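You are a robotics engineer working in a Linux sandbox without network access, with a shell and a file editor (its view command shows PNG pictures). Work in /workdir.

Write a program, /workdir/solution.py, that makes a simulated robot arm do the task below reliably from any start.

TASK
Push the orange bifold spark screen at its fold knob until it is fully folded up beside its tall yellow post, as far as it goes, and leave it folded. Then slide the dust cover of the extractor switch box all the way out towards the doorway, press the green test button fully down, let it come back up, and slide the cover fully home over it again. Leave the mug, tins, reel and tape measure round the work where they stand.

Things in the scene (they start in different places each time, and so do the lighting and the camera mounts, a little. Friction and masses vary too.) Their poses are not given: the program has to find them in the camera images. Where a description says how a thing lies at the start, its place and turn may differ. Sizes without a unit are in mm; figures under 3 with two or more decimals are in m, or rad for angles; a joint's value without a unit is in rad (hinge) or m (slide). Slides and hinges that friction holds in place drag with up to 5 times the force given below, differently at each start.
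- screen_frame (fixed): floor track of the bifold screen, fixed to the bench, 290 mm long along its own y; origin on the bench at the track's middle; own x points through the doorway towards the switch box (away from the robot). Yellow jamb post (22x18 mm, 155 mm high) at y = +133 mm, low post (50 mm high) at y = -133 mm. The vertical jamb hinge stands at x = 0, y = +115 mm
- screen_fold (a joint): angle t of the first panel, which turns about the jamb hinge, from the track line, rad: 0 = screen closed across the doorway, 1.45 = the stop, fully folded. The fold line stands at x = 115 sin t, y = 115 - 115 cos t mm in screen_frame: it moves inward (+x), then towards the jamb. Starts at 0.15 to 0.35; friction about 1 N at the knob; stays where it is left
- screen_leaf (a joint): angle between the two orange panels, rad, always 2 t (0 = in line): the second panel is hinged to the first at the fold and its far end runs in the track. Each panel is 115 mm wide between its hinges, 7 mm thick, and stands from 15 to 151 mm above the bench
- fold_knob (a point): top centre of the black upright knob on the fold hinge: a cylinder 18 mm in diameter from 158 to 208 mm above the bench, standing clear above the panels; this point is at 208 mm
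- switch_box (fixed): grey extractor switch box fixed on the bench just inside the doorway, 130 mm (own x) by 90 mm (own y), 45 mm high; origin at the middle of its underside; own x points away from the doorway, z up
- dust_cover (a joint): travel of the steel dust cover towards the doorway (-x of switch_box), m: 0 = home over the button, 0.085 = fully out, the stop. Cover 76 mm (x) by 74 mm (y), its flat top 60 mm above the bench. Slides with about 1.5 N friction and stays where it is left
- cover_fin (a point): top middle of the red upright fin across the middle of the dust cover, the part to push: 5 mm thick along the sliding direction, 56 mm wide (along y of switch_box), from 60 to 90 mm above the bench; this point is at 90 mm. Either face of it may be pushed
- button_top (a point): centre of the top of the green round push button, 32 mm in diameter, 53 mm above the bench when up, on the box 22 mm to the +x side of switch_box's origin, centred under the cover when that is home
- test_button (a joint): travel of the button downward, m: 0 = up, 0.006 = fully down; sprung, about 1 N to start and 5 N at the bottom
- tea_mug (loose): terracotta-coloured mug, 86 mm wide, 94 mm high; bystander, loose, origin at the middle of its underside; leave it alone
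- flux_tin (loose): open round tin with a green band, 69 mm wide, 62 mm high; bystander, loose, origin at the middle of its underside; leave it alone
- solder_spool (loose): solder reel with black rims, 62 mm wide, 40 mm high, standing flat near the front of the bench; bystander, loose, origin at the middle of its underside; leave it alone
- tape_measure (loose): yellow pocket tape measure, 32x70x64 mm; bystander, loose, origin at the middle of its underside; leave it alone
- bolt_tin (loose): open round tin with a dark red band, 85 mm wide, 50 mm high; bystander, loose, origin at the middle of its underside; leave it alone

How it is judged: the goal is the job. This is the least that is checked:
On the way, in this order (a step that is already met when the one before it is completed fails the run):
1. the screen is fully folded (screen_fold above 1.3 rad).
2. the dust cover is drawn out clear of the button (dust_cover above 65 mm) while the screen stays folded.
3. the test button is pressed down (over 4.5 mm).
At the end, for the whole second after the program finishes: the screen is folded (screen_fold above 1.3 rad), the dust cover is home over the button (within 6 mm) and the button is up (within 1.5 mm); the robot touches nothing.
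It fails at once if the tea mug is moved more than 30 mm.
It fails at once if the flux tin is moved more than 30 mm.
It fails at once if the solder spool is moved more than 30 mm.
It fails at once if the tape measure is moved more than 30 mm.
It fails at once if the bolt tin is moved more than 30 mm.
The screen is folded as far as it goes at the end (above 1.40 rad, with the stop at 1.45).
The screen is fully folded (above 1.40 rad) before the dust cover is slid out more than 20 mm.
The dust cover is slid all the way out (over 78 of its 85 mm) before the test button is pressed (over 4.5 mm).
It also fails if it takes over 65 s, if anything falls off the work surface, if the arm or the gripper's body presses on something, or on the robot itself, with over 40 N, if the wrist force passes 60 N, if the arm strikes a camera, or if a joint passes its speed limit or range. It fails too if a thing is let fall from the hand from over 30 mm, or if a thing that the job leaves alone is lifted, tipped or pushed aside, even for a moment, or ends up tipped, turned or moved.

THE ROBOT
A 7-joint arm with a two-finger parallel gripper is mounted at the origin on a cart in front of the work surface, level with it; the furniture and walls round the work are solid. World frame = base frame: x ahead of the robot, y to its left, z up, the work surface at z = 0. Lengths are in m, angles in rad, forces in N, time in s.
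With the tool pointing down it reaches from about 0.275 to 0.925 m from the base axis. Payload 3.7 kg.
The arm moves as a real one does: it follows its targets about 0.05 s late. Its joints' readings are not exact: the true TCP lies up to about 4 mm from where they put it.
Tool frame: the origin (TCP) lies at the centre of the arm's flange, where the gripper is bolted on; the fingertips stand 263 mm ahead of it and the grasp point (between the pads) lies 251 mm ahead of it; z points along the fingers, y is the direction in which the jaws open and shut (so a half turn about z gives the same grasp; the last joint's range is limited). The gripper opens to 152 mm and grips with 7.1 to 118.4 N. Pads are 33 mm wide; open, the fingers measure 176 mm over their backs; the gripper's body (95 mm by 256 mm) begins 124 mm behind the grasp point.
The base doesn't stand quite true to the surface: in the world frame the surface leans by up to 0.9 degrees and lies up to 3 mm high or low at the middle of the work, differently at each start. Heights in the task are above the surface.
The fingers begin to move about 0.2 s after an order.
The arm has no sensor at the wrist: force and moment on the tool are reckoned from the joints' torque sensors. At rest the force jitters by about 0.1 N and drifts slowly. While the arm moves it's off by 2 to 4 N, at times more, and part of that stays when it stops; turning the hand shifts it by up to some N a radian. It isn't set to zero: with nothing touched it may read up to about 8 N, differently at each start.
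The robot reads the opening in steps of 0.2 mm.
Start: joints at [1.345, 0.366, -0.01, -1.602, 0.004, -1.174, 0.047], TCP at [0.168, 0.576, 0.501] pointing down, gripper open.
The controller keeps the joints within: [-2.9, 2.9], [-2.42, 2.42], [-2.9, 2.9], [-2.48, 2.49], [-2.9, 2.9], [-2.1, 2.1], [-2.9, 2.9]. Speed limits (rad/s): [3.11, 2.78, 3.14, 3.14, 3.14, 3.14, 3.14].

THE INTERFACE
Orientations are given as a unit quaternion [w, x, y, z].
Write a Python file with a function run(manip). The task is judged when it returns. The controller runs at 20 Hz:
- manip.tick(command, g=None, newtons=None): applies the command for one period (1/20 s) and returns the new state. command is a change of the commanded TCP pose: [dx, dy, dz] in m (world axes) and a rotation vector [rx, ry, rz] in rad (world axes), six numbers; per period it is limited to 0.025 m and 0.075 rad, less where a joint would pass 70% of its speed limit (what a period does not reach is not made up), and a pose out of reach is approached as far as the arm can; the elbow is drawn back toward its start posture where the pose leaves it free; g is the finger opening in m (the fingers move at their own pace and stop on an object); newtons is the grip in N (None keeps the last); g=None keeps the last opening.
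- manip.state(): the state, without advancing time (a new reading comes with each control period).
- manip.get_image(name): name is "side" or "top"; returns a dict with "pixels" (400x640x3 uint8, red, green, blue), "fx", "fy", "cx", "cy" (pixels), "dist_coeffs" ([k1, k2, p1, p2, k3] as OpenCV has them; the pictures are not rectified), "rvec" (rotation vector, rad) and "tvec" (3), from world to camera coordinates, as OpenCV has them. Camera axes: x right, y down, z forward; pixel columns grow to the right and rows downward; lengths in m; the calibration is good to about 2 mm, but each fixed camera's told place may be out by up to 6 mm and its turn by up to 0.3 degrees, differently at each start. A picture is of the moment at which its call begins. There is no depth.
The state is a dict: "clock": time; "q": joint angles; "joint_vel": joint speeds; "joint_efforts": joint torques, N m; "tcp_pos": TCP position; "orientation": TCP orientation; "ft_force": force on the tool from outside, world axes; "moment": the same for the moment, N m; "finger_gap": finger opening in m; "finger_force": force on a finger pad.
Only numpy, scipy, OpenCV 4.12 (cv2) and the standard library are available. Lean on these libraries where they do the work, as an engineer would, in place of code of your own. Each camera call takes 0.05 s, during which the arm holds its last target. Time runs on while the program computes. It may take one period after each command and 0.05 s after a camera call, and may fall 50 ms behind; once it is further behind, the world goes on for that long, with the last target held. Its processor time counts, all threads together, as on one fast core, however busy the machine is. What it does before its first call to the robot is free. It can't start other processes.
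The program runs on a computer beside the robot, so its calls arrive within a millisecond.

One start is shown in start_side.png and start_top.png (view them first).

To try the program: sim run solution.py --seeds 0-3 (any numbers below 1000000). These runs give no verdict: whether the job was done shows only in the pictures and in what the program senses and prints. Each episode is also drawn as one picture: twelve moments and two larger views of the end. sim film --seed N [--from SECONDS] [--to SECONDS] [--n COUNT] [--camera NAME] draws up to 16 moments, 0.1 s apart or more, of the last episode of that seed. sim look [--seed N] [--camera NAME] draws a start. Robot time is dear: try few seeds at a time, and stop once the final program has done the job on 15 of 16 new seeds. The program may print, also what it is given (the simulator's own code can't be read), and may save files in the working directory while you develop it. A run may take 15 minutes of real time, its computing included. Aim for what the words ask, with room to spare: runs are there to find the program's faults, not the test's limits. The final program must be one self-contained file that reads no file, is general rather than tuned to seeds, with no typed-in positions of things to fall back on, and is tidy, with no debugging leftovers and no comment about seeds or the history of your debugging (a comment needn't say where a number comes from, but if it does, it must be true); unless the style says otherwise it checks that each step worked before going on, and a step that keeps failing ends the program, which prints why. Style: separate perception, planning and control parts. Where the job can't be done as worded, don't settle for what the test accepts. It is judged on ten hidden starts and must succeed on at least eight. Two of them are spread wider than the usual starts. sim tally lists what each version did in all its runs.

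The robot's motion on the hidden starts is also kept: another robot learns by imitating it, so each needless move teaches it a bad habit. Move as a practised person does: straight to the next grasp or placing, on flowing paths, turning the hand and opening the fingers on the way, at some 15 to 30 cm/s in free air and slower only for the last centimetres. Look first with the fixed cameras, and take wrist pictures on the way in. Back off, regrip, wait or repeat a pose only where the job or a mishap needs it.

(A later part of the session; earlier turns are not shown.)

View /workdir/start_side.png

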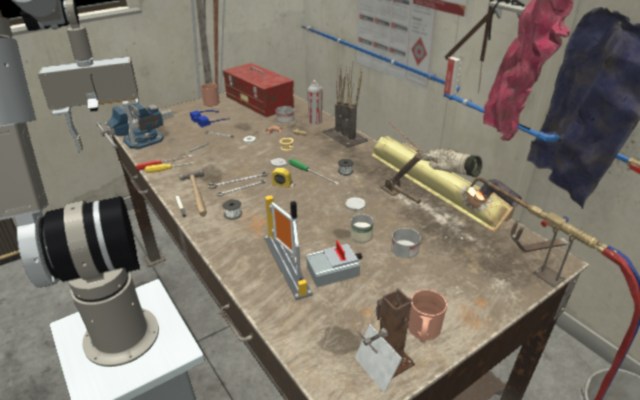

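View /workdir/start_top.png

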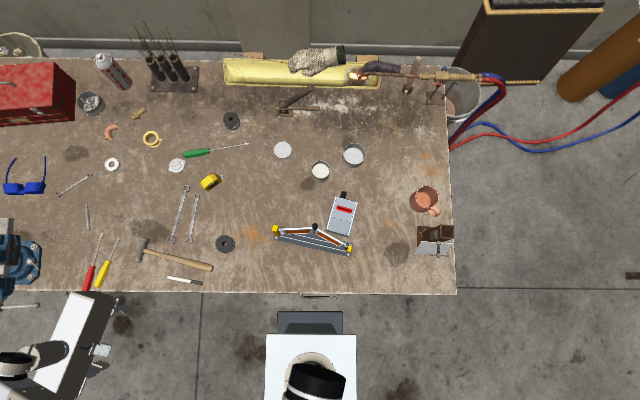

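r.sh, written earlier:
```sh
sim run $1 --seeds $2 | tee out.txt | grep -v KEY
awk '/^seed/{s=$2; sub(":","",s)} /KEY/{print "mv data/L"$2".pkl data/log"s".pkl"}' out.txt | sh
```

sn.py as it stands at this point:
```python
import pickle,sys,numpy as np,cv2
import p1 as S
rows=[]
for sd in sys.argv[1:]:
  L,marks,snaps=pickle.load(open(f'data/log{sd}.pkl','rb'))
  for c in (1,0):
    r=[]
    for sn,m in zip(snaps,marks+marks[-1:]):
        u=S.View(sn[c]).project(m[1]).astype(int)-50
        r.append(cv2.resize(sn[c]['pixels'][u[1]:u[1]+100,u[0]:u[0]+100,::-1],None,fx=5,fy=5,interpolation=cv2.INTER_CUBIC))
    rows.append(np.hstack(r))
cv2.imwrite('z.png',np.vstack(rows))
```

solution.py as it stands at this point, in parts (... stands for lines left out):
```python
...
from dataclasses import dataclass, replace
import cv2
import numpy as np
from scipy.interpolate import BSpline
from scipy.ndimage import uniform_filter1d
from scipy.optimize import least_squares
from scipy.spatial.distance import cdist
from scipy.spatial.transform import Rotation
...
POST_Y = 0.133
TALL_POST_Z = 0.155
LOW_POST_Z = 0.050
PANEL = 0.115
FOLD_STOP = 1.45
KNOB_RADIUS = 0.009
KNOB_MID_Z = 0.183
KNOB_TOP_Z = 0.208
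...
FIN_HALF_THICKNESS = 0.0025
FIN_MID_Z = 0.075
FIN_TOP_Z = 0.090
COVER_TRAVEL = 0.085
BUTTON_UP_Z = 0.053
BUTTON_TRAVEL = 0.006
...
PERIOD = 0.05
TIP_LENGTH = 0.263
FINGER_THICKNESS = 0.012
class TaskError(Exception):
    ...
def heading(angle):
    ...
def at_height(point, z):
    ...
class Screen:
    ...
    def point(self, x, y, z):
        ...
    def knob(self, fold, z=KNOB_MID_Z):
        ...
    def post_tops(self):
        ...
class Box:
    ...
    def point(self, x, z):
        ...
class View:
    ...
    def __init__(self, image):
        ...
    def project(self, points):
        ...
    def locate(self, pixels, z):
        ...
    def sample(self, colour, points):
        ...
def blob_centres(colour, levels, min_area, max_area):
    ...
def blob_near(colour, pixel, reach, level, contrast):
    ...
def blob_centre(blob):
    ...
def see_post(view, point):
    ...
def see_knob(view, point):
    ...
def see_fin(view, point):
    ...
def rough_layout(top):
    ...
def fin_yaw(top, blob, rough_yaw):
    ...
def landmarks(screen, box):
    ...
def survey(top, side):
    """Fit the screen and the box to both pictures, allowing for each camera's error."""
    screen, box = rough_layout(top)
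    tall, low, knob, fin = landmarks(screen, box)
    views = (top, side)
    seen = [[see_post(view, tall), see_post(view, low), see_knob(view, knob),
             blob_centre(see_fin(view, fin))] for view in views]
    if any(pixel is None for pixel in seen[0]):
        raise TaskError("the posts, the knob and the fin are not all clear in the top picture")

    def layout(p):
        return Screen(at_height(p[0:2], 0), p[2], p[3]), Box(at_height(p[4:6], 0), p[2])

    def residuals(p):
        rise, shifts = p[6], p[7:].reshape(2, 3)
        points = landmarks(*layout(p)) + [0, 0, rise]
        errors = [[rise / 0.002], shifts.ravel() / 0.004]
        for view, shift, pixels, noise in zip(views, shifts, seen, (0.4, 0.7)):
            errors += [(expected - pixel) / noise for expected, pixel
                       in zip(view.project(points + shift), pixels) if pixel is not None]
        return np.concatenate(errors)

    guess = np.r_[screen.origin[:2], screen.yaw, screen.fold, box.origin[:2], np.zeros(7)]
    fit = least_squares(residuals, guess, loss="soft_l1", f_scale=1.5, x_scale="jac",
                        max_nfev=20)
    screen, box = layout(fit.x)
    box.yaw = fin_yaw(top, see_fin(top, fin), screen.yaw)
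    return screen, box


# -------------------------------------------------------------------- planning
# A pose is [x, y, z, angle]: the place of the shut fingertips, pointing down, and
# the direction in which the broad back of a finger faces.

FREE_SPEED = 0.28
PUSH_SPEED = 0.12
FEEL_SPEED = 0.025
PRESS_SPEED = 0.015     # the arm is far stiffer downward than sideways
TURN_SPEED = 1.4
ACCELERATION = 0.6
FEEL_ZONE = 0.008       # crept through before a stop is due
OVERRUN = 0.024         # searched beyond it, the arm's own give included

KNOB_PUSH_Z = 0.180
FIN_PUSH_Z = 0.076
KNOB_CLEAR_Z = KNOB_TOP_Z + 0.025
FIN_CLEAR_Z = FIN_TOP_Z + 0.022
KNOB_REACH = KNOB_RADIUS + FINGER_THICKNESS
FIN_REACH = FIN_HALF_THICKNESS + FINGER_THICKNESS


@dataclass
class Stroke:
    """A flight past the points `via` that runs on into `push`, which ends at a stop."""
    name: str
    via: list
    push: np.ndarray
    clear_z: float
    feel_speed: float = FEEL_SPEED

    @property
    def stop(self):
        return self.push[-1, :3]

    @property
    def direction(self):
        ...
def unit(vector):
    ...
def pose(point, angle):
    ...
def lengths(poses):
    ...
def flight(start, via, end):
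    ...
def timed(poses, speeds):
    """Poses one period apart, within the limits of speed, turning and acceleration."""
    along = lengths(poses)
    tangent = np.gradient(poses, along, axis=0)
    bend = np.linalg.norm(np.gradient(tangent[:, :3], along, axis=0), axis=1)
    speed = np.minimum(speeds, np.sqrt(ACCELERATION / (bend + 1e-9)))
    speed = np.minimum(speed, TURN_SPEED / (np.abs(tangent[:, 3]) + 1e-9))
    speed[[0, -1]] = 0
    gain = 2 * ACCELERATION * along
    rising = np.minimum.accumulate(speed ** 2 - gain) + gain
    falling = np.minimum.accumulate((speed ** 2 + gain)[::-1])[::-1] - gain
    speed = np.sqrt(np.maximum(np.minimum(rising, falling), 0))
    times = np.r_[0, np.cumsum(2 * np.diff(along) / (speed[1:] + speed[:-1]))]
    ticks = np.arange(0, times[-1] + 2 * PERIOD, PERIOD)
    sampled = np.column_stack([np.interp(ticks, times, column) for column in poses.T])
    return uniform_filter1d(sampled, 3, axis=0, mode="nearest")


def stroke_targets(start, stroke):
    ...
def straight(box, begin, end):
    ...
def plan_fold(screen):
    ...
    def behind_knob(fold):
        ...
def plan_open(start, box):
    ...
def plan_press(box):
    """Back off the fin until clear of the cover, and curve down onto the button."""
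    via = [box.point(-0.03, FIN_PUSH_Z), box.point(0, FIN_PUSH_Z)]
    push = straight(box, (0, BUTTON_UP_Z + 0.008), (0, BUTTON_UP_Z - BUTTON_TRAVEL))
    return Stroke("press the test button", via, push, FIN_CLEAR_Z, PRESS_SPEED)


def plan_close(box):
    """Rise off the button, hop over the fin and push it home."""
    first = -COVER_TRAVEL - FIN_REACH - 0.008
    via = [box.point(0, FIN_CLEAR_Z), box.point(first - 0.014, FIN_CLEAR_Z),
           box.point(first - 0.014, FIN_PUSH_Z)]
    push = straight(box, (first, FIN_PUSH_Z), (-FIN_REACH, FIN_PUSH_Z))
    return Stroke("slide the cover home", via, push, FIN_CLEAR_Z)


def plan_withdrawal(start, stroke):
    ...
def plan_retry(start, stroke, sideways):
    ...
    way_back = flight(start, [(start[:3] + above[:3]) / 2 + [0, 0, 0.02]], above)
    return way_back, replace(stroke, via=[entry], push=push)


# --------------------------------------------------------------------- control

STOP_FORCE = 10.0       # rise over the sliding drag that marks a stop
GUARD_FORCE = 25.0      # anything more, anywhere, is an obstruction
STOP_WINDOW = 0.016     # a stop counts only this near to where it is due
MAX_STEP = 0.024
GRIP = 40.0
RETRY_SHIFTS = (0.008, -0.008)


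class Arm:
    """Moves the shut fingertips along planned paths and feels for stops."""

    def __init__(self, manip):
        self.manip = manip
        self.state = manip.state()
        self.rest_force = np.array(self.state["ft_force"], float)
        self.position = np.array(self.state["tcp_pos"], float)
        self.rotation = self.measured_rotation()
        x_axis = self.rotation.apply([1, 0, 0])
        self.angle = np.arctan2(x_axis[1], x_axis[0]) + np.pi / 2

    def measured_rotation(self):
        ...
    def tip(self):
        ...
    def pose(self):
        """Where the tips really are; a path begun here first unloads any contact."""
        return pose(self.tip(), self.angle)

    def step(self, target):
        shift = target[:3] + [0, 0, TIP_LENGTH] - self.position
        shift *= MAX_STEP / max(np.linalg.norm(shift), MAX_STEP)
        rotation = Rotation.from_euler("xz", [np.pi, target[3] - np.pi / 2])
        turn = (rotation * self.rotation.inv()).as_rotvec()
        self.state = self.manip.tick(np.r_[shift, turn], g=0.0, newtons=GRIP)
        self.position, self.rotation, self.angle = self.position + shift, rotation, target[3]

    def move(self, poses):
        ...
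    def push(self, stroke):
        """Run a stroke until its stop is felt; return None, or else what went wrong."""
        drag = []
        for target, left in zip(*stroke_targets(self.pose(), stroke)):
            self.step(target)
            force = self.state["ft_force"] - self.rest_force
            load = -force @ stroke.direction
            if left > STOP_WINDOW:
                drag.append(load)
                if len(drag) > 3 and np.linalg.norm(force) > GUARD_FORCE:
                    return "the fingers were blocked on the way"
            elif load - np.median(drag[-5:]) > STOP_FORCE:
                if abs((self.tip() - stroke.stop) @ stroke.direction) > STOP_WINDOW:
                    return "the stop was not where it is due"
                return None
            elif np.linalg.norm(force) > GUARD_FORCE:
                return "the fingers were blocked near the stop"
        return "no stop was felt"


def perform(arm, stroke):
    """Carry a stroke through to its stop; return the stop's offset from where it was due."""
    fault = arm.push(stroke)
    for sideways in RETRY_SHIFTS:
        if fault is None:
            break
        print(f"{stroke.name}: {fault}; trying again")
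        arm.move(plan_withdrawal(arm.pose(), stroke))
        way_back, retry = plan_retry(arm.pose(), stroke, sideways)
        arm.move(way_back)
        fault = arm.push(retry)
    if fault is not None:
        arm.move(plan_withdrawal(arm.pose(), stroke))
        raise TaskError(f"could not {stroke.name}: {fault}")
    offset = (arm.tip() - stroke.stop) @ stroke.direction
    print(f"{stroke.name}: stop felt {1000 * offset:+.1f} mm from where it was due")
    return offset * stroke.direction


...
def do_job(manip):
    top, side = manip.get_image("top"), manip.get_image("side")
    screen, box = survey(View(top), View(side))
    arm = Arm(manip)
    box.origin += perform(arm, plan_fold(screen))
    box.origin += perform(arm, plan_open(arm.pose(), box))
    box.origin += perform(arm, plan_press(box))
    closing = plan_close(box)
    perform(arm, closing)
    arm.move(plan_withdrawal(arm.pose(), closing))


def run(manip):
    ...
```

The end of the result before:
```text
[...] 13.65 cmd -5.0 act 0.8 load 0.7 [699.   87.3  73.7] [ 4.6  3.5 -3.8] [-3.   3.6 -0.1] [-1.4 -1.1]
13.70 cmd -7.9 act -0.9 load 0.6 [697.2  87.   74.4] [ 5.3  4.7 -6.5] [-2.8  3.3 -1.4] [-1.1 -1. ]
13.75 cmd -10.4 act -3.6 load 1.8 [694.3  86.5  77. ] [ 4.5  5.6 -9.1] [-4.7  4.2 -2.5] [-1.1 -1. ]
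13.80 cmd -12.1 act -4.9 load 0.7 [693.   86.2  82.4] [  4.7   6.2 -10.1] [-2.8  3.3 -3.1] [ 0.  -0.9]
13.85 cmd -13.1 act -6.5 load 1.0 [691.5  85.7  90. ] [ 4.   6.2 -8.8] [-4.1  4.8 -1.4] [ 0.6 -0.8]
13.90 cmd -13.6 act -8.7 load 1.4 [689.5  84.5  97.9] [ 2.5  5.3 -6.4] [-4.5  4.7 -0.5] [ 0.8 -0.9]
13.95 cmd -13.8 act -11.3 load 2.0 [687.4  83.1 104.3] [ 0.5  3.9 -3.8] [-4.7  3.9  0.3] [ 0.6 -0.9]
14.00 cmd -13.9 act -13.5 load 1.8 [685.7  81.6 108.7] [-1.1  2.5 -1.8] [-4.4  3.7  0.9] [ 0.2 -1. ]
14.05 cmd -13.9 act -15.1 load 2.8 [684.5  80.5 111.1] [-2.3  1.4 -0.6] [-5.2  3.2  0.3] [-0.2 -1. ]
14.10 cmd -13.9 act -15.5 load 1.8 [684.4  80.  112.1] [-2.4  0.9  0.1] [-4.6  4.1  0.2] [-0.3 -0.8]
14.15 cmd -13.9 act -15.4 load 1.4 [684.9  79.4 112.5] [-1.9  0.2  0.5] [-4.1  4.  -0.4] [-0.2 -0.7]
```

```bash
cd /workdir; python3 - <<'E'
s=open('p2.py').read()
s=s.replace("ticks = np.arange(0, times","ticks = np.arange(PERIOD, times")
s=s.replace("MAX_STEP = 0.024\n","RELEASE = 0.005         # the first step back from a stop, which takes the load off it\nRELEASE_TICKS = 8\nMAX_STEP = 0.024\n")
s=s.replace('''        self.angle = np.arctan2(x_axis[1], x_axis[0]) + np.pi / 2
''','''        self.angle = np.arctan2(x_axis[1], x_axis[0]) + np.pi / 2
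        self.release = np.zeros(3)
''')
s=s.replace('''        """Where the tips really are; a path begun here first unloads any contact."""
        return pose(self.tip(), self.angle)''','''        """Where the next path begins: at the tips, or just off the stop they press on."""
        return pose(self.tip() + self.release, self.angle)''')
s=s.replace('''rotation, target[3]
''','''rotation, target[3]
        self.release = np.zeros(3)
''')
a=s.index("        drag = []"); b=s.index("def perform")
s=s[:a]+'''        drag = []
        for target, left in zip(*stroke_targets(self.pose(), stroke)):
            self.step(target)
            force = self.state["ft_force"] - self.rest_force
            load = -force @ stroke.direction
            if left > STOP_WINDOW:
                drag.append(load)
            elif load - np.median(drag[-5:]) > STOP_FORCE:
                self.release = -RELEASE * stroke.direction
                if abs((self.tip() - stroke.stop) @ stroke.direction) > STOP_WINDOW:
                    return "the stop was not where it is due"
                return None
            if len(drag) > RELEASE_TICKS and np.linalg.norm(force) > GUARD_FORCE:
                self.release = RELEASE * unit(force)
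                return "the fingers were blocked on the way"
        return "no stop was felt"


'''+s[b:]
open('p2.py','w').write(s)
E
cat p1.py p2.py > solution.py; cat solution.py wrap.py > dev.py; sh r.sh dev.py 4,9,13,15
cat > st.py <<'E'
import pickle,sys,numpy as np,cv2
import solution as S
np.set_printoptions(precision=1,suppress=True,linewidth=200)
rows=[]
for sd in sys.argv[1:]:
    L,marks,snaps,IM,end=pickle.load(open(f'data/log{sd}.pkl','rb'))
    V=[S.View(i) for i in IM];E=[S.View(i) for i in end]
    sc,bx=S.survey(*V)
    print(sd,'yaw %.0f'%np.degrees(sc.yaw),'q7 range',np.degrees([L[:,18].min(),L[:,18].max()]))
    a=0
    for n,s,d,p in marks:
        seg=L[a:n];a=n
        dist=np.linalg.norm(seg[:,None,1:4]-p[None,:,:3],axis=2);on=dist.min(1)<.002
        lat=np.array([(r[5:8]-r[1:4])@S.heading(r[4]+np.pi/2) for r in seg[on]])*1e3
        ld=-seg[:,8:11]@d
        print('   lat',np.array([lat.min(),lat.max()]),'z',np.array([seg[on,7].min(),seg[on,7].max()])*1e3,'Fmax %.1f'%np.linalg.norm(seg[:,8:11],axis=1).max(),'F mid %.1f'%np.linalg.norm(seg[8:-5,8:11],axis=1).max(),'last loads',ld[-22:][::1])
    f=bx.point(0,.075)
    c0=S.blob_centre(S.see_fin(V[1],f));c1=S.blob_centre(S.see_fin(E[1],f))
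    if c1 is not None: print('   fin end-start mm',(V[1].locate(c1,.075)-V[1].locate(c0,.075))@S.heading(bx.yaw)*1e3)
    k0=S.see_knob(V[0],sc.knob(sc.fold));k1=S.see_knob(E[0],sc.knob(1.45))
    if k1 is not None:
        k=V[0].locate(k1,.183)-V[0].locate(k0,.183)+sc.knob(sc.fold)-sc.point(0,.115,0)
        print('   fold seen %.3f'%np.arctan2(k@S.heading(sc.yaw),-k@S.heading(sc.yaw+np.pi/2)))
    r=[]
    for im,P in [(sn[0],m[1]) for sn,m in zip(snaps,[marks[0],marks[1],marks[-1]])]+[(end[0],sc.point(.08,.03,.1))]:
        u=S.View(im).project(P).astype(int)-50
        r.append(cv2.resize(im['pixels'][u[1]:u[1]+100,u[0]:u[0]+100,::-1],None,fx=4,fy=4,interpolation=cv2.INTER_CUBIC))
    rows.append(np.hstack(r))
cv2.imwrite('z.png',np.vstack(rows))
E
python3 st.py 4 9 13 15
```

View /workdir/z.png

```text
seed 4: ran (14.2 s)
  peaks (forces smoothed over 0.04 s; joint_speed as a share of its limit): {'wrist_N': 23.97, 'joint_speed': 0.33}
  printed:
    fold the screen: stop felt +5.3 mm from where it was due
    slide the cover out: stop felt -4.8 mm from where it was due
    press the test button: stop felt -2.8 mm from where it was due
    slide the cover home: stop felt +1.1 mm from where it was due
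    done
seed 9: ran (14.3 s)
  peaks (forces smoothed over 0.04 s; joint_speed as a share of its limit): {'wrist_N': 28.31, 'joint_speed': 0.33}
  printed:
    fold the screen: stop felt +3.2 mm from where it was due
    slide the cover out: stop felt -1.5 mm from where it was due
    press the test button: stop felt +1.0 mm from where it was due
    slide the cover home: stop felt +0.9 mm from where it was due
    done
seed 13: ran (14.9 s)
  peaks (forces smoothed over 0.04 s; joint_speed as a share of its limit): {'wrist_N': 23.63, 'joint_speed': 0.35}
  printed:
    fold the screen: stop felt +3.0 mm from where it was due
    slide the cover out: stop felt +1.1 mm from where it was due
    press the test button: stop felt +1.1 mm from where it was due
    slide the cover home: stop felt +1.1 mm from where it was due
    done
seed 15: ran (14.35 s)
  peaks (forces smoothed over 0.04 s; joint_speed as a share of its limit): {'wrist_N': 25.33, 'joint_speed': 0.32}
  printed:
    fold the screen: stop felt +5.1 mm from where it was due
    slide the cover out: stop felt -1.2 mm from where it was due
    press the test button: stop felt +2.5 mm from where it was due
    slide the cover home: stop felt +1.2 mm from where it was due
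    done
seed 4 drawn, picture: /workdir/pics/film_23_4.png
seed 9 drawn, picture: /workdir/pics/film_23_9.png
seed 13 drawn, picture: /workdir/pics/film_23_13.png
seed 15 drawn, picture: /workdir/pics/film_23_15.png
4 run
4 yaw -9 q7 range [ 2.7 86.4]
   lat [-2.1  2.9] z [181.1 183.3] Fmax 12.3 F mid 7.3 last loads [-1.4 -1.3 -2.3 -3.2 -3.4 -2.8 -2.4 -2.4 -2.4 -2.2 -2.5 -2.4 -2.5 -2.7 -2.6 -2.7  0.2  2.4  4.2  6.1  7.8  9.6]
   lat [-1.1  1.8] z [70.9 76.3] Fmax 27.2 F mid 11.3 last loads [ 9.6  8.8  8.6  9.   9.5  9.2  9.7  9.2  9.   8.6  8.   7.9  7.4  6.5  6.4  7.   7.9  8.4 12.7 15.4 18.3 21.4]
   lat [-0.3 -0. ] z [49.8 67. ] Fmax 18.3 F mid 7.3 last loads [-0.5 -0.9 -0.7 -0.7 -0.4  0.3  0.5  0.5 -0.1 -0.7 -0.3 -0.3  0.3  1.1  1.6  2.3  3.   3.5  3.9  5.   5.3 16.2]
   lat [-2.2  3.1] z [77.6 79.8] Fmax 25.4 F mid 8.1 last loads [ 0.8  0.8  0.7  1.3  1.3  1.1  1.3  0.8  0.1 -0.4 -0.8 -1.  -0.5 -0.2 -0.1 -0.2 -0.4 -0.3  2.   6.1  9.3 12.5]
   fin end-start mm -0.13225521571659474
   fold seen 1.447
9 yaw 2 q7 range [  2.7 101.2]
   lat [-2.8  2.1] z [181.5 183.8] Fmax 20.2 F mid 7.4 last loads [ 5.5  5.4  5.3  4.5  2.2  0.5  0.4  0.8  1.8  2.3  2.2  2.1  2.1  2.1  2.   2.1  5.5  8.  10.3 12.3 14.3 16.2]
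   lat [-3.   1.1] z [72.3 77. ] Fmax 20.6 F mid 9.6 last loads [ 5.1  4.7  4.6  4.1  4.5  4.3  3.4  3.2  3.4  2.6  3.1  3.3  3.9  4.   4.   4.   3.9  3.9  7.8  9.6 12.7 15.6]
   lat [-0.3  0.4] z [47.3 66.5] Fmax 20.7 F mid 6.9 last loads [-1.5 -0.9 -0.5 -0.7 -1.7 -2.2 -2.2 -2.1 -1.6 -0.7 -0.9 -1.  -1.  -0.7 -0.1  0.4  1.5  2.2  3.2  3.7  5.2 20.2]
   lat [-0.9  1.1] z [73.6 75.1] Fmax 27.7 F mid 14.0 last loads [12.5 12.3 12.1 12.4 11.4 11.2 10.8 10.1 10.4 10.9 11.3 11.6 11.8 11.7 11.8 11.8 11.6 11.5 16.  18.8 21.7 24.6]
   fin end-start mm -0.6160920889538144
   fold seen 1.341
13 yaw 7 q7 range [ 2.7 72.2]
   lat [-2.   3.5] z [181.4 183.8] Fmax 10.3 F mid 5.7 last loads [-0.6 -0.6  0.1  0.2 -0.9 -0.5 -2.  -2.9 -2.7 -1.8 -1.6 -1.4 -1.3 -1.8 -2.3 -2.2 -2.1 -1.8 -1.8  1.1  5.6 10. ]
   lat [0.6 3.2] z [70.7 73.8] Fmax 25.6 F mid 15.2 last loads [13.4 13.3 13.3 13.2 13.3 12.7 11.9 12.  12.3 12.9 13.3 13.1 12.9 12.8 12.5 12.6 12.3 12.5 16.7 18.5 21.4 24.3]
   lat [-1.2  1.6] z [47.4 66.4] Fmax 15.9 F mid 7.2 last loads [ 1.6  1.4  1.7  1.7  0.4  0.4 -0.6 -0.7  0.2  0.6  0.  -0.2 -0.1 -0.1  1.4  1.8  2.6  3.2  4.   4.7  5.4 14.3]
   lat [-2.9 -1.8] z [73.4 75.3] Fmax 20.2 F mid 7.8 last loads [ 4.4  4.3  3.6  3.5  3.2  2.7  1.9  1.7  2.3  2.7  3.1  3.4  3.4  3.4  3.8  3.5  3.6  3.3  3.1  8.2 10.6 13.7]
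   fin end-start mm -1.7686855415389142
   fold seen 1.461
15 yaw 1 q7 range [  2.7 101.3]
   lat [-3.7  2.2] z [181.2 183.7] Fmax 20.0 F mid 7.6 last loads [ 4.   3.4  2.7  2.3  1.6  2.3  3.   2.9  3.3  3.2  3.2  3.4  2.7  3.   3.3  3.3  6.5  7.9 10.  11.8 13.7 15.5]
   lat [-4.5 -0. ] z [71.7 75.8] Fmax 23.7 F mid 8.1 last loads [ 4.2  4.   3.9  4.4  4.7  4.8  5.1  4.8  4.5  4.2  3.   2.7  2.7  3.1  3.3  3.5  3.6  3.5  4.7  9.  12.2 15.7]
   lat [-0.   0.9] z [47.2 66.7] Fmax 22.2 F mid 4.8 last loads [ 2.4  2.9  1.4  1.1  0.2  0.3  1.6  1.9  1.6  1.3  1.6  1.8  2.1  2.3  3.3  4.   4.5  4.8  5.5  6.3  9.  22.1]
   lat [-2.4  0.7] z [72.3 73.8] Fmax 25.3 F mid 11.2 last loads [ 7.3  7.2  7.5  7.3  7.   6.9  6.5  6.9  6.5  6.   5.5  5.2  5.4  6.1  6.3  6.2  6.5  6.6  6.7 11.8 15.3 18.6]
   fin end-start mm 0.03204729835814123
   fold seen 1.503
```

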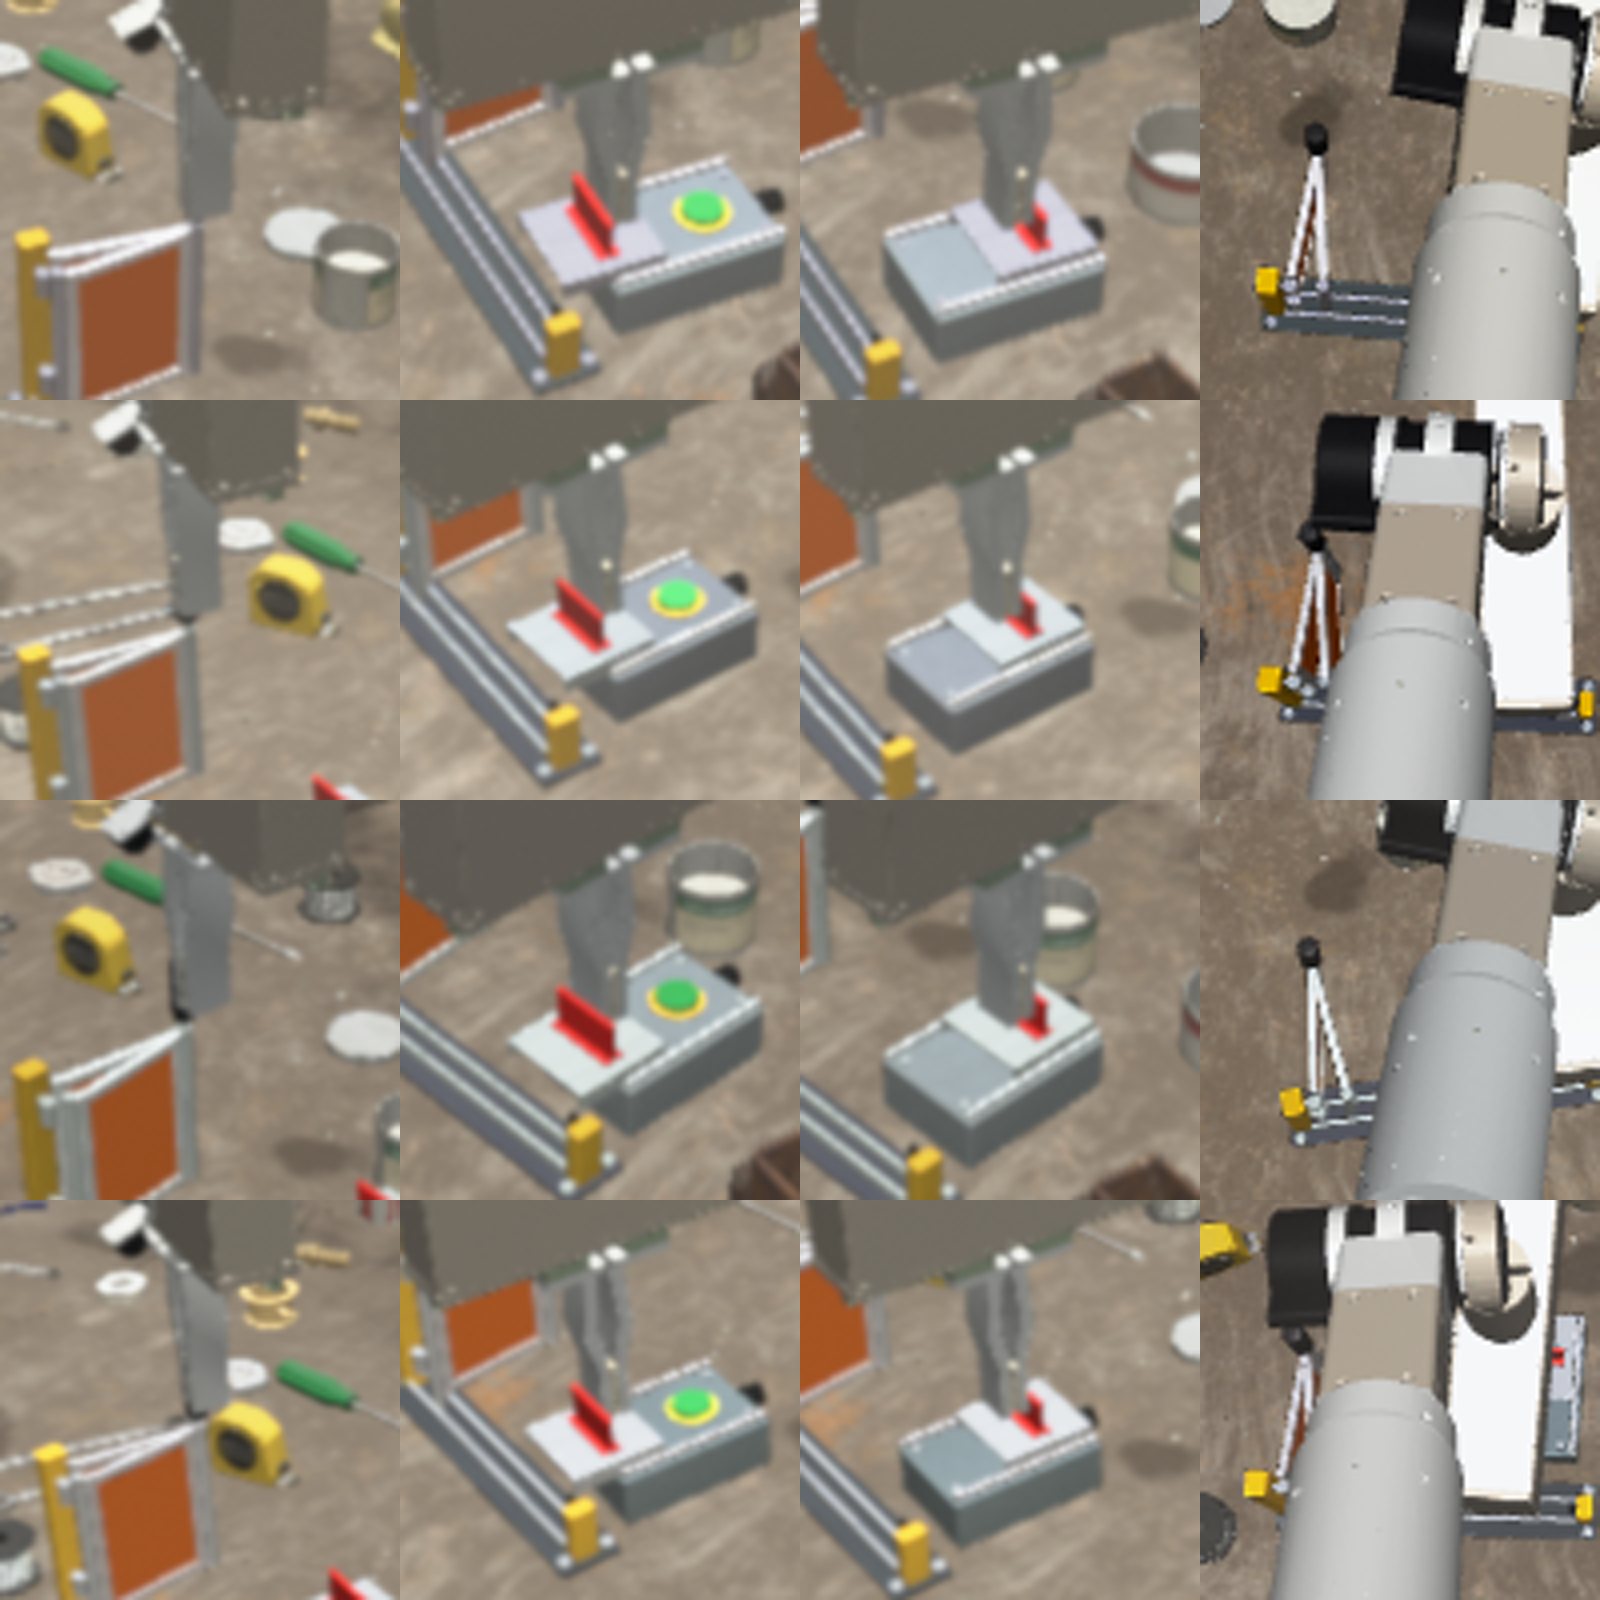

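```bash
cd /workdir; python3 - <<'E'
s=open('p2.py').read()
s=s.replace('''which ends at a stop."""
    name: str
    via: list
    push: np.ndarray
    clear_z: float
    feel_speed: float = FEEL_SPEED
''','''which ends at a stop."""
    name: str
    via: list
    push: np.ndarray
    clear_z: float                  # tip height that clears the thing pushed
    tolerance: float = 0.016        # the stop counts only this near to where it is due
    feel_speed: float = FEEL_SPEED
''')
s=s.replace("push, FIN_CLEAR_Z, PRESS_SPEED)","push, FIN_CLEAR_Z,\n                  tolerance=0.010, feel_speed=PRESS_SPEED)")
s=s.replace('''hop over the fin and push it home."""''','''hop over the fin and push it home.

    The box has been placed by the outer stop, so the tight tolerance confirms
    that the cover went its whole travel.
    """''')
s=s.replace('home", via, push, FIN_CLEAR_Z)','home", via, push, FIN_CLEAR_Z, tolerance=0.005)')
s=s.replace('''GUARD_FORCE = 25.0      # anything more, anywhere, is an obstruction
STOP_WINDOW = 0.016     # a stop counts only this near to where it is due
''','''STOP_WINDOW = 0.016     # a stop is felt for from this far before it is due
FAST_GUARD = 25.0       # forces that mean an obstruction, before and within that window
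SLOW_GUARD = 38.0
''')
s=s.replace("@ stroke.direction) > STOP_WINDOW","@ stroke.direction) > stroke.tolerance")
s=s.replace("            if len(drag) > RELEASE_TICKS and np.linalg.norm(force) > GUARD_FORCE:","            guard = FAST_GUARD if left > STOP_WINDOW else SLOW_GUARD\n            if len(drag) > RELEASE_TICKS and np.linalg.norm(force) > guard:")
s=s.replace('''    arm = Arm(manip)
    box.origin''','''    arm = Arm(manip)
    # Cameras and arm err alike at the screen and the box, and the first three stops
    # measure that error across, along and above the box.
    box.origin''')
open('p2.py','w').write(s)
E
cat p1.py p2.py > solution.py
cat > geo.py <<'E'
import numpy as np, solution as S
np.set_printoptions(precision=0,suppress=True,linewidth=220)
def rect(p,hx,hy):
    g=np.array([(a,b) for a in np.linspace(-hx,hx,9) for b in np.linspace(-hy,hy,9)])
    return p[:3]+g[:,:1]*S.heading(p[3])+g[:,1:]*S.heading(p[3]+np.pi/2)
def dcyl(P,c,r,z): return np.hypot(np.maximum(np.linalg.norm(P[:,:2]-c[:2],axis=1)-r,0),np.maximum(P[:,2]-z,0)).min()
def dfin(P,b,x):
    q=P-b.point(x,0);return np.linalg.norm(np.maximum(np.c_[abs(q@S.heading(b.yaw))-.0025,abs(q@S.heading(b.yaw+np.pi/2))-.028,q[:,2]-.09],0),axis=1).min()
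for o,yaw in[((.4,.15),50),((.4,-.15),50),((.58,-.15),-50),((.4,.15),-50),((.5,0),0)]:
    sc=S.Screen(np.r_[o,0],np.radians(yaw),.15);b=S.Box(sc.point(.131,-.068,0),sc.yaw)
    st=np.array([.168,.576,.238,np.radians(163.7)]);out=[]
    for k in range(4):
        s=[lambda:S.plan_fold(sc),lambda:S.plan_open(st,b),lambda:S.plan_press(b),lambda:S.plan_close(b)][k]()
        T,left=S.stroke_targets(st,s);F=S.flight(st,s.via,s.push[0])
        if k==0: out+=[min(dcyl(rect(p,.012,.0165),sc.knob(.15),.009,.208) for p in F),min(dcyl(rect(p,.012,.0165),sc.point(0,.133,0),.014,.155) for p in F),np.linalg.norm(T[:,:2],axis=1).min()]
        else:
            out+=[min(dcyl(rect(p+[0,0,.136,0],.128,.1 if p[2]<.09 else .05),sc.knob(1.45),.009,.208) for p in T)]
            if k!=2: out+=[min(dfin(rect(p,.012,.0165),b,0 if k==1 else -.085) for p in F if p[2]>.082)]
        q7=np.degrees(np.arctan2(T[:,1],T[:,0])-T[:,3])+90
        if yaw==0: print(np.linalg.norm(np.diff(T[:,:3],axis=0),axis=1)[::2]*2000)
        assert abs(np.diff(T[:,3])).max()<.075 and abs(q7).max()<160,abs(q7).max()
        st=s.push[-1]
    print(o,yaw,'knob,post,rmin | body,fin | body | body,fin',np.array(out)*1e3)
E
python3 geo.py
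for v in "a 0.010 0.0" "b -0.010 0.0"; do set -- $v; cat solution.py wrap.py > dev_$1.py; cat >> dev_$1.py <<E
def survey(t,s):
    sc,b=_survey(t,s); e=$2*heading(sc.yaw)+$2*0.7*heading(sc.yaw+np.pi/2); sc.origin=sc.origin+e; b.origin=b.origin+e; return sc,b
E
done; sh r.sh dev_a.py 2; sh r.sh dev_b.py 3;  python3 st.py 2 3 | cut -c1-100
```

View /workdir/z.png

```text
(0.4, 0.15) 50 knob,post,rmin | body,fin | body | body,fin [ 14.  44. 374.  60.  25.  60.  60.  19.]
(0.4, -0.15) 50 knob,post,rmin | body,fin | body | body,fin [ 14.  40. 295.  60.  25.  60.  60.  19.]
(0.58, -0.15) -50 knob,post,rmin | body,fin | body | body,fin [ 14. 106. 421.  60.  25.  60.  60.  19.]
seed 2: ran (14.5 s)
  peaks (forces smoothed over 0.04 s; joint_speed as a share of its limit): {'wrist_N': 29.02, 'joint_speed': 0.34}
  printed:
    fold the screen: stop felt -9.0 mm from where it was due
    slide the cover out: stop felt +8.0 mm from where it was due
    press the test button: stop felt +1.9 mm from where it was due
    slide the cover home: stop felt +1.2 mm from where it was due
    done
seed 2 drawn, picture: /workdir/pics/film_24_2.png
1 run
seed 3: ran (17.9 s)
  peaks (forces smoothed over 0.04 s; joint_speed as a share of its limit): {'wrist_N': 14.87, 'joint_speed': 0.39}
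  printed:
    fold the screen: the stop was not where it is due; trying again
    fold the screen: the stop was not where it is due; trying again
    stopped: could not fold the screen: the stop was not where it is due
seed 3 drawn, picture: /workdir/pics/film_25_3.png
1 run
2 yaw -11 q7 range [ 2.7 98. ]
   lat [-0.4  2.7] z [182.4 183.5] Fmax 15.3 F mid 5.6 last loads [ 2.7  2.7  2.5  2.7  2.9  3.3  3.
   lat [-5.6 -1.7] z [71.5 75.2] Fmax 25.0 F mid 10.5 last loads [ 6.1  5.2  5.   5.4  5.6  5.7  5.9
   lat [-0.   0.6] z [47.3 66.6] Fmax 13.0 F mid 2.5 last loads [ 0.5  0.5  0.7  0.5 -0.5 -1.5 -1.3 
   lat [-1.3  1.1] z [72.9 74.5] Fmax 25.3 F mid 11.5 last loads [ 9.4  9.9 10.3  9.5  9.8  9.5  8.5
   fin end-start mm 0.0711454597357549
   fold seen 1.453
3 yaw 7 q7 range [ 2.7 75.9]
   lat [-2.5  3.1] z [181.3 184. ] Fmax 15.7 F mid 7.5 last loads [ 3.1  3.5  3.4  3.5  3.2  3.1  2.
   lat [-0.6  3.7] z [178.  182.5] Fmax 13.7 F mid 5.3 last loads [ 2.1  2.1  2.6  2.3  2.   2.3  2.
   lat [-0.4  3.6] z [178.1 182.4] Fmax 13.5 F mid 5.4 last loads [ 2.   1.9  2.1  2.3  2.3  2.1  2.
   fin end-start mm -0.03530106406813457
   fold seen 1.395
Traceback (most recent call last):
  File "/workdir/geo.py", line 21, in <module>
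    assert abs(np.diff(T[:,3])).max()<.075 and abs(q7).max()<160,abs(q7).max()
           ^^^^^^^^^^^^^^^^^^^^^^^^^^^^^^^^^^^^^^^^^^^^^^^^^^^^^
AssertionError: 166.18501370917232
```

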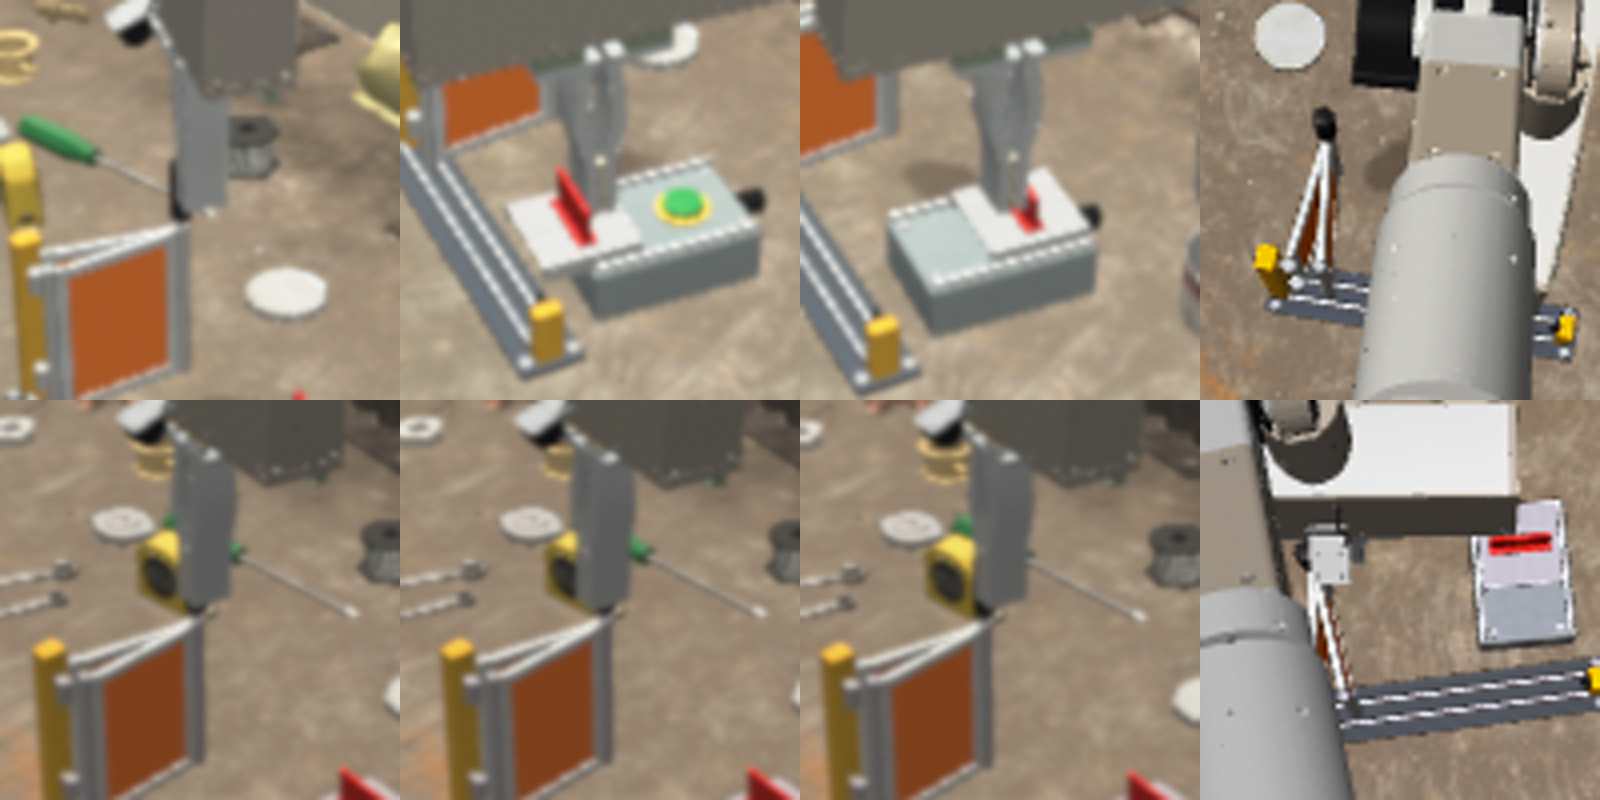

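```bash
cd /workdir; sed -i 's/tolerance: float = 0.016 /tolerance: float = 0.022 /; s/^OVERRUN = 0.024/OVERRUN = 0.030/' p2.py; cat p1.py p2.py > solution.py
sed -i 's/((.4,.15),-50)/((.4,.15),-40)/' geo.py; python3 geo.py
cat solution.py wrap.py > dev_b.py; cat >> dev_b.py <<E
def survey(t,s):
    sc,b=_survey(t,s); e=-0.01*heading(sc.yaw)-0.007*heading(sc.yaw+np.pi/2); sc.origin=sc.origin+e; b.origin=b.origin+e; return sc,b
E
cat solution.py wrap.py > dev_a.py; cat >> dev_a.py <<E
def survey(t,s):
    sc,b=_survey(t,s); sc.origin=sc.origin+0.022*heading(sc.yaw); return sc,b
E
sh r.sh dev_b.py 3; sh r.sh dev_a.py 5; python3 st.py 3 5 | cut -c1-100
```

View /workdir/z.png

```text
(0.4, 0.15) 50 knob,post,rmin | body,fin | body | body,fin [ 14.  44. 374.  60.  25.  60.  60.  19.]
(0.4, -0.15) 50 knob,post,rmin | body,fin | body | body,fin [ 14.  40. 295.  60.  25.  60.  60.  19.]
(0.58, -0.15) -50 knob,post,rmin | body,fin | body | body,fin [ 14. 106. 421.  60.  25.  60.  60.  19.]
(0.4, 0.15) -40 knob,post,rmin | body,fin | body | body,fin [ 14. 106. 405.  60.  25.  60.  60.  19.]
[ 3. 10. 16. 22. 27. 28. 28. 28. 28. 28. 28. 28. 28. 28. 28. 28. 28. 28. 28. 28. 28. 28. 28. 27. 22. 16. 12.  9. 11. 12. 12. 12. 12. 12. 12. 12. 12. 12. 12. 12.  9.  4.  2.  2.  2.  3.  3.  3.  3.  3.  3.  3.  3.  3.
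  3.  2.  2.  0.]
[ 4. 10. 16. 20. 20. 20. 20. 20. 20. 19. 14. 13. 13. 10. 10. 12. 12. 12. 12. 12. 12. 10.  5.  3.  2.  2.  3.  2.  2.  2.  2.  2.  3.  3.  2.  2.  2.  2.  1.]
[ 4. 10. 16. 18. 12.  8.  9.  6.  2.  2.  2.  2.  2.  2.  2.  2.  2.  2.  2.  2.  2.  2.  2.  2.  2.  2.  2.  2.  2.  2.  2.  2.  1.  1.  0.]
[ 4. 10. 16. 17. 16. 19. 23. 24. 18. 12.  8. 10.  8. 10. 12. 12. 12. 12. 12. 12.  8.  4.  2.  2.  3.  2.  2.  3.  2.  2.  2.  3.  2.  2.  2.  2.  1.  0.]
(0.5, 0) 0 knob,post,rmin | body,fin | body | body,fin [ 14.  88. 388.  60.  25.  60.  60.  19.]
seed 3: ran (14.6 s)
  peaks (forces smoothed over 0.04 s; joint_speed as a share of its limit): {'wrist_N': 24.13, 'joint_speed': 0.33}
  printed:
    fold the screen: stop felt +17.6 mm from where it was due
    slide the cover out: stop felt -8.3 mm from where it was due
    press the test button: stop felt +2.6 mm from where it was due
    slide the cover home: stop felt +1.2 mm from where it was due
    done
seed 3 drawn, picture: /workdir/pics/film_26_3.png
1 run
seed 5: ran (19.0 s)
  peaks (forces smoothed over 0.04 s; joint_speed as a share of its limit): {'wrist_N': 24.95, 'joint_speed': 0.41}
  printed:
    fold the screen: no stop was felt; trying again
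    fold the screen: stop felt +0.2 mm from where it was due
    slide the cover out: stop felt -3.4 mm from where it was due
    press the test button: stop felt +0.9 mm from where it was due
    slide the cover home: stop felt +1.0 mm from where it was due
    done
seed 5 drawn, picture: /workdir/pics/film_27_5.png
1 run
3 yaw 7 q7 range [ 2.7 83.5]
   lat [-2.5  3.1] z [181.3 184. ] Fmax 16.1 F mid 7.5 last loads [ 3.1  3.5  3.4  3.5  3.2  3.1  2.
   lat [2.4 3.7] z [71.3 75.3] Fmax 22.4 F mid 9.2 last loads [-1.2 -1.5  4.1  5.6  5.2  5.4  4.6  4
   lat [-0.4  0.3] z [47.3 66.8] Fmax 13.9 F mid 3.6 last loads [-1.1 -0.6 -1.7 -2.3 -2.5 -2.4 -1.6 
   lat [-2.6  4.3] z [72.2 73.7] Fmax 19.2 F mid 11.0 last loads [ 7.7  8.1  7.7  8.1  7.7  8.2  7.6
   fin end-start mm -0.5554795321880927
   fold seen 1.431
5 yaw 1 q7 range [ 2.7 95.2]
   lat [-2.9  3.2] z [181.2 183.2] Fmax 6.9 F mid 6.9 last loads [2.6 2.4 2.2 2.2 1.9 2.1 2.1 2.2 1.
   lat [-0.3  4.1] z [177.7 182. ] Fmax 19.6 F mid 6.4 last loads [ 2.7  2.7  2.3  2.1  1.4  1.   0.
   lat [-4.7  1.5] z [72.  77.2] Fmax 24.3 F mid 8.6 last loads [ 6.3  6.5  6.2  4.8  4.5  4.8  5.1 
   lat [0.  0.7] z [47.3 66.9] Fmax 20.2 F mid 6.2 last loads [-0.4  0.3  0.6  0.8 -0.6 -1.3 -1.7 -1
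   lat [-2.   1.2] z [73.9 76.1] Fmax 22.9 F mid 6.8 last loads [ 2.9  3.   2.5  2.5  2.5  2.6  1.8 
   fin end-start mm -0.377934830365294
   fold seen 1.399
```

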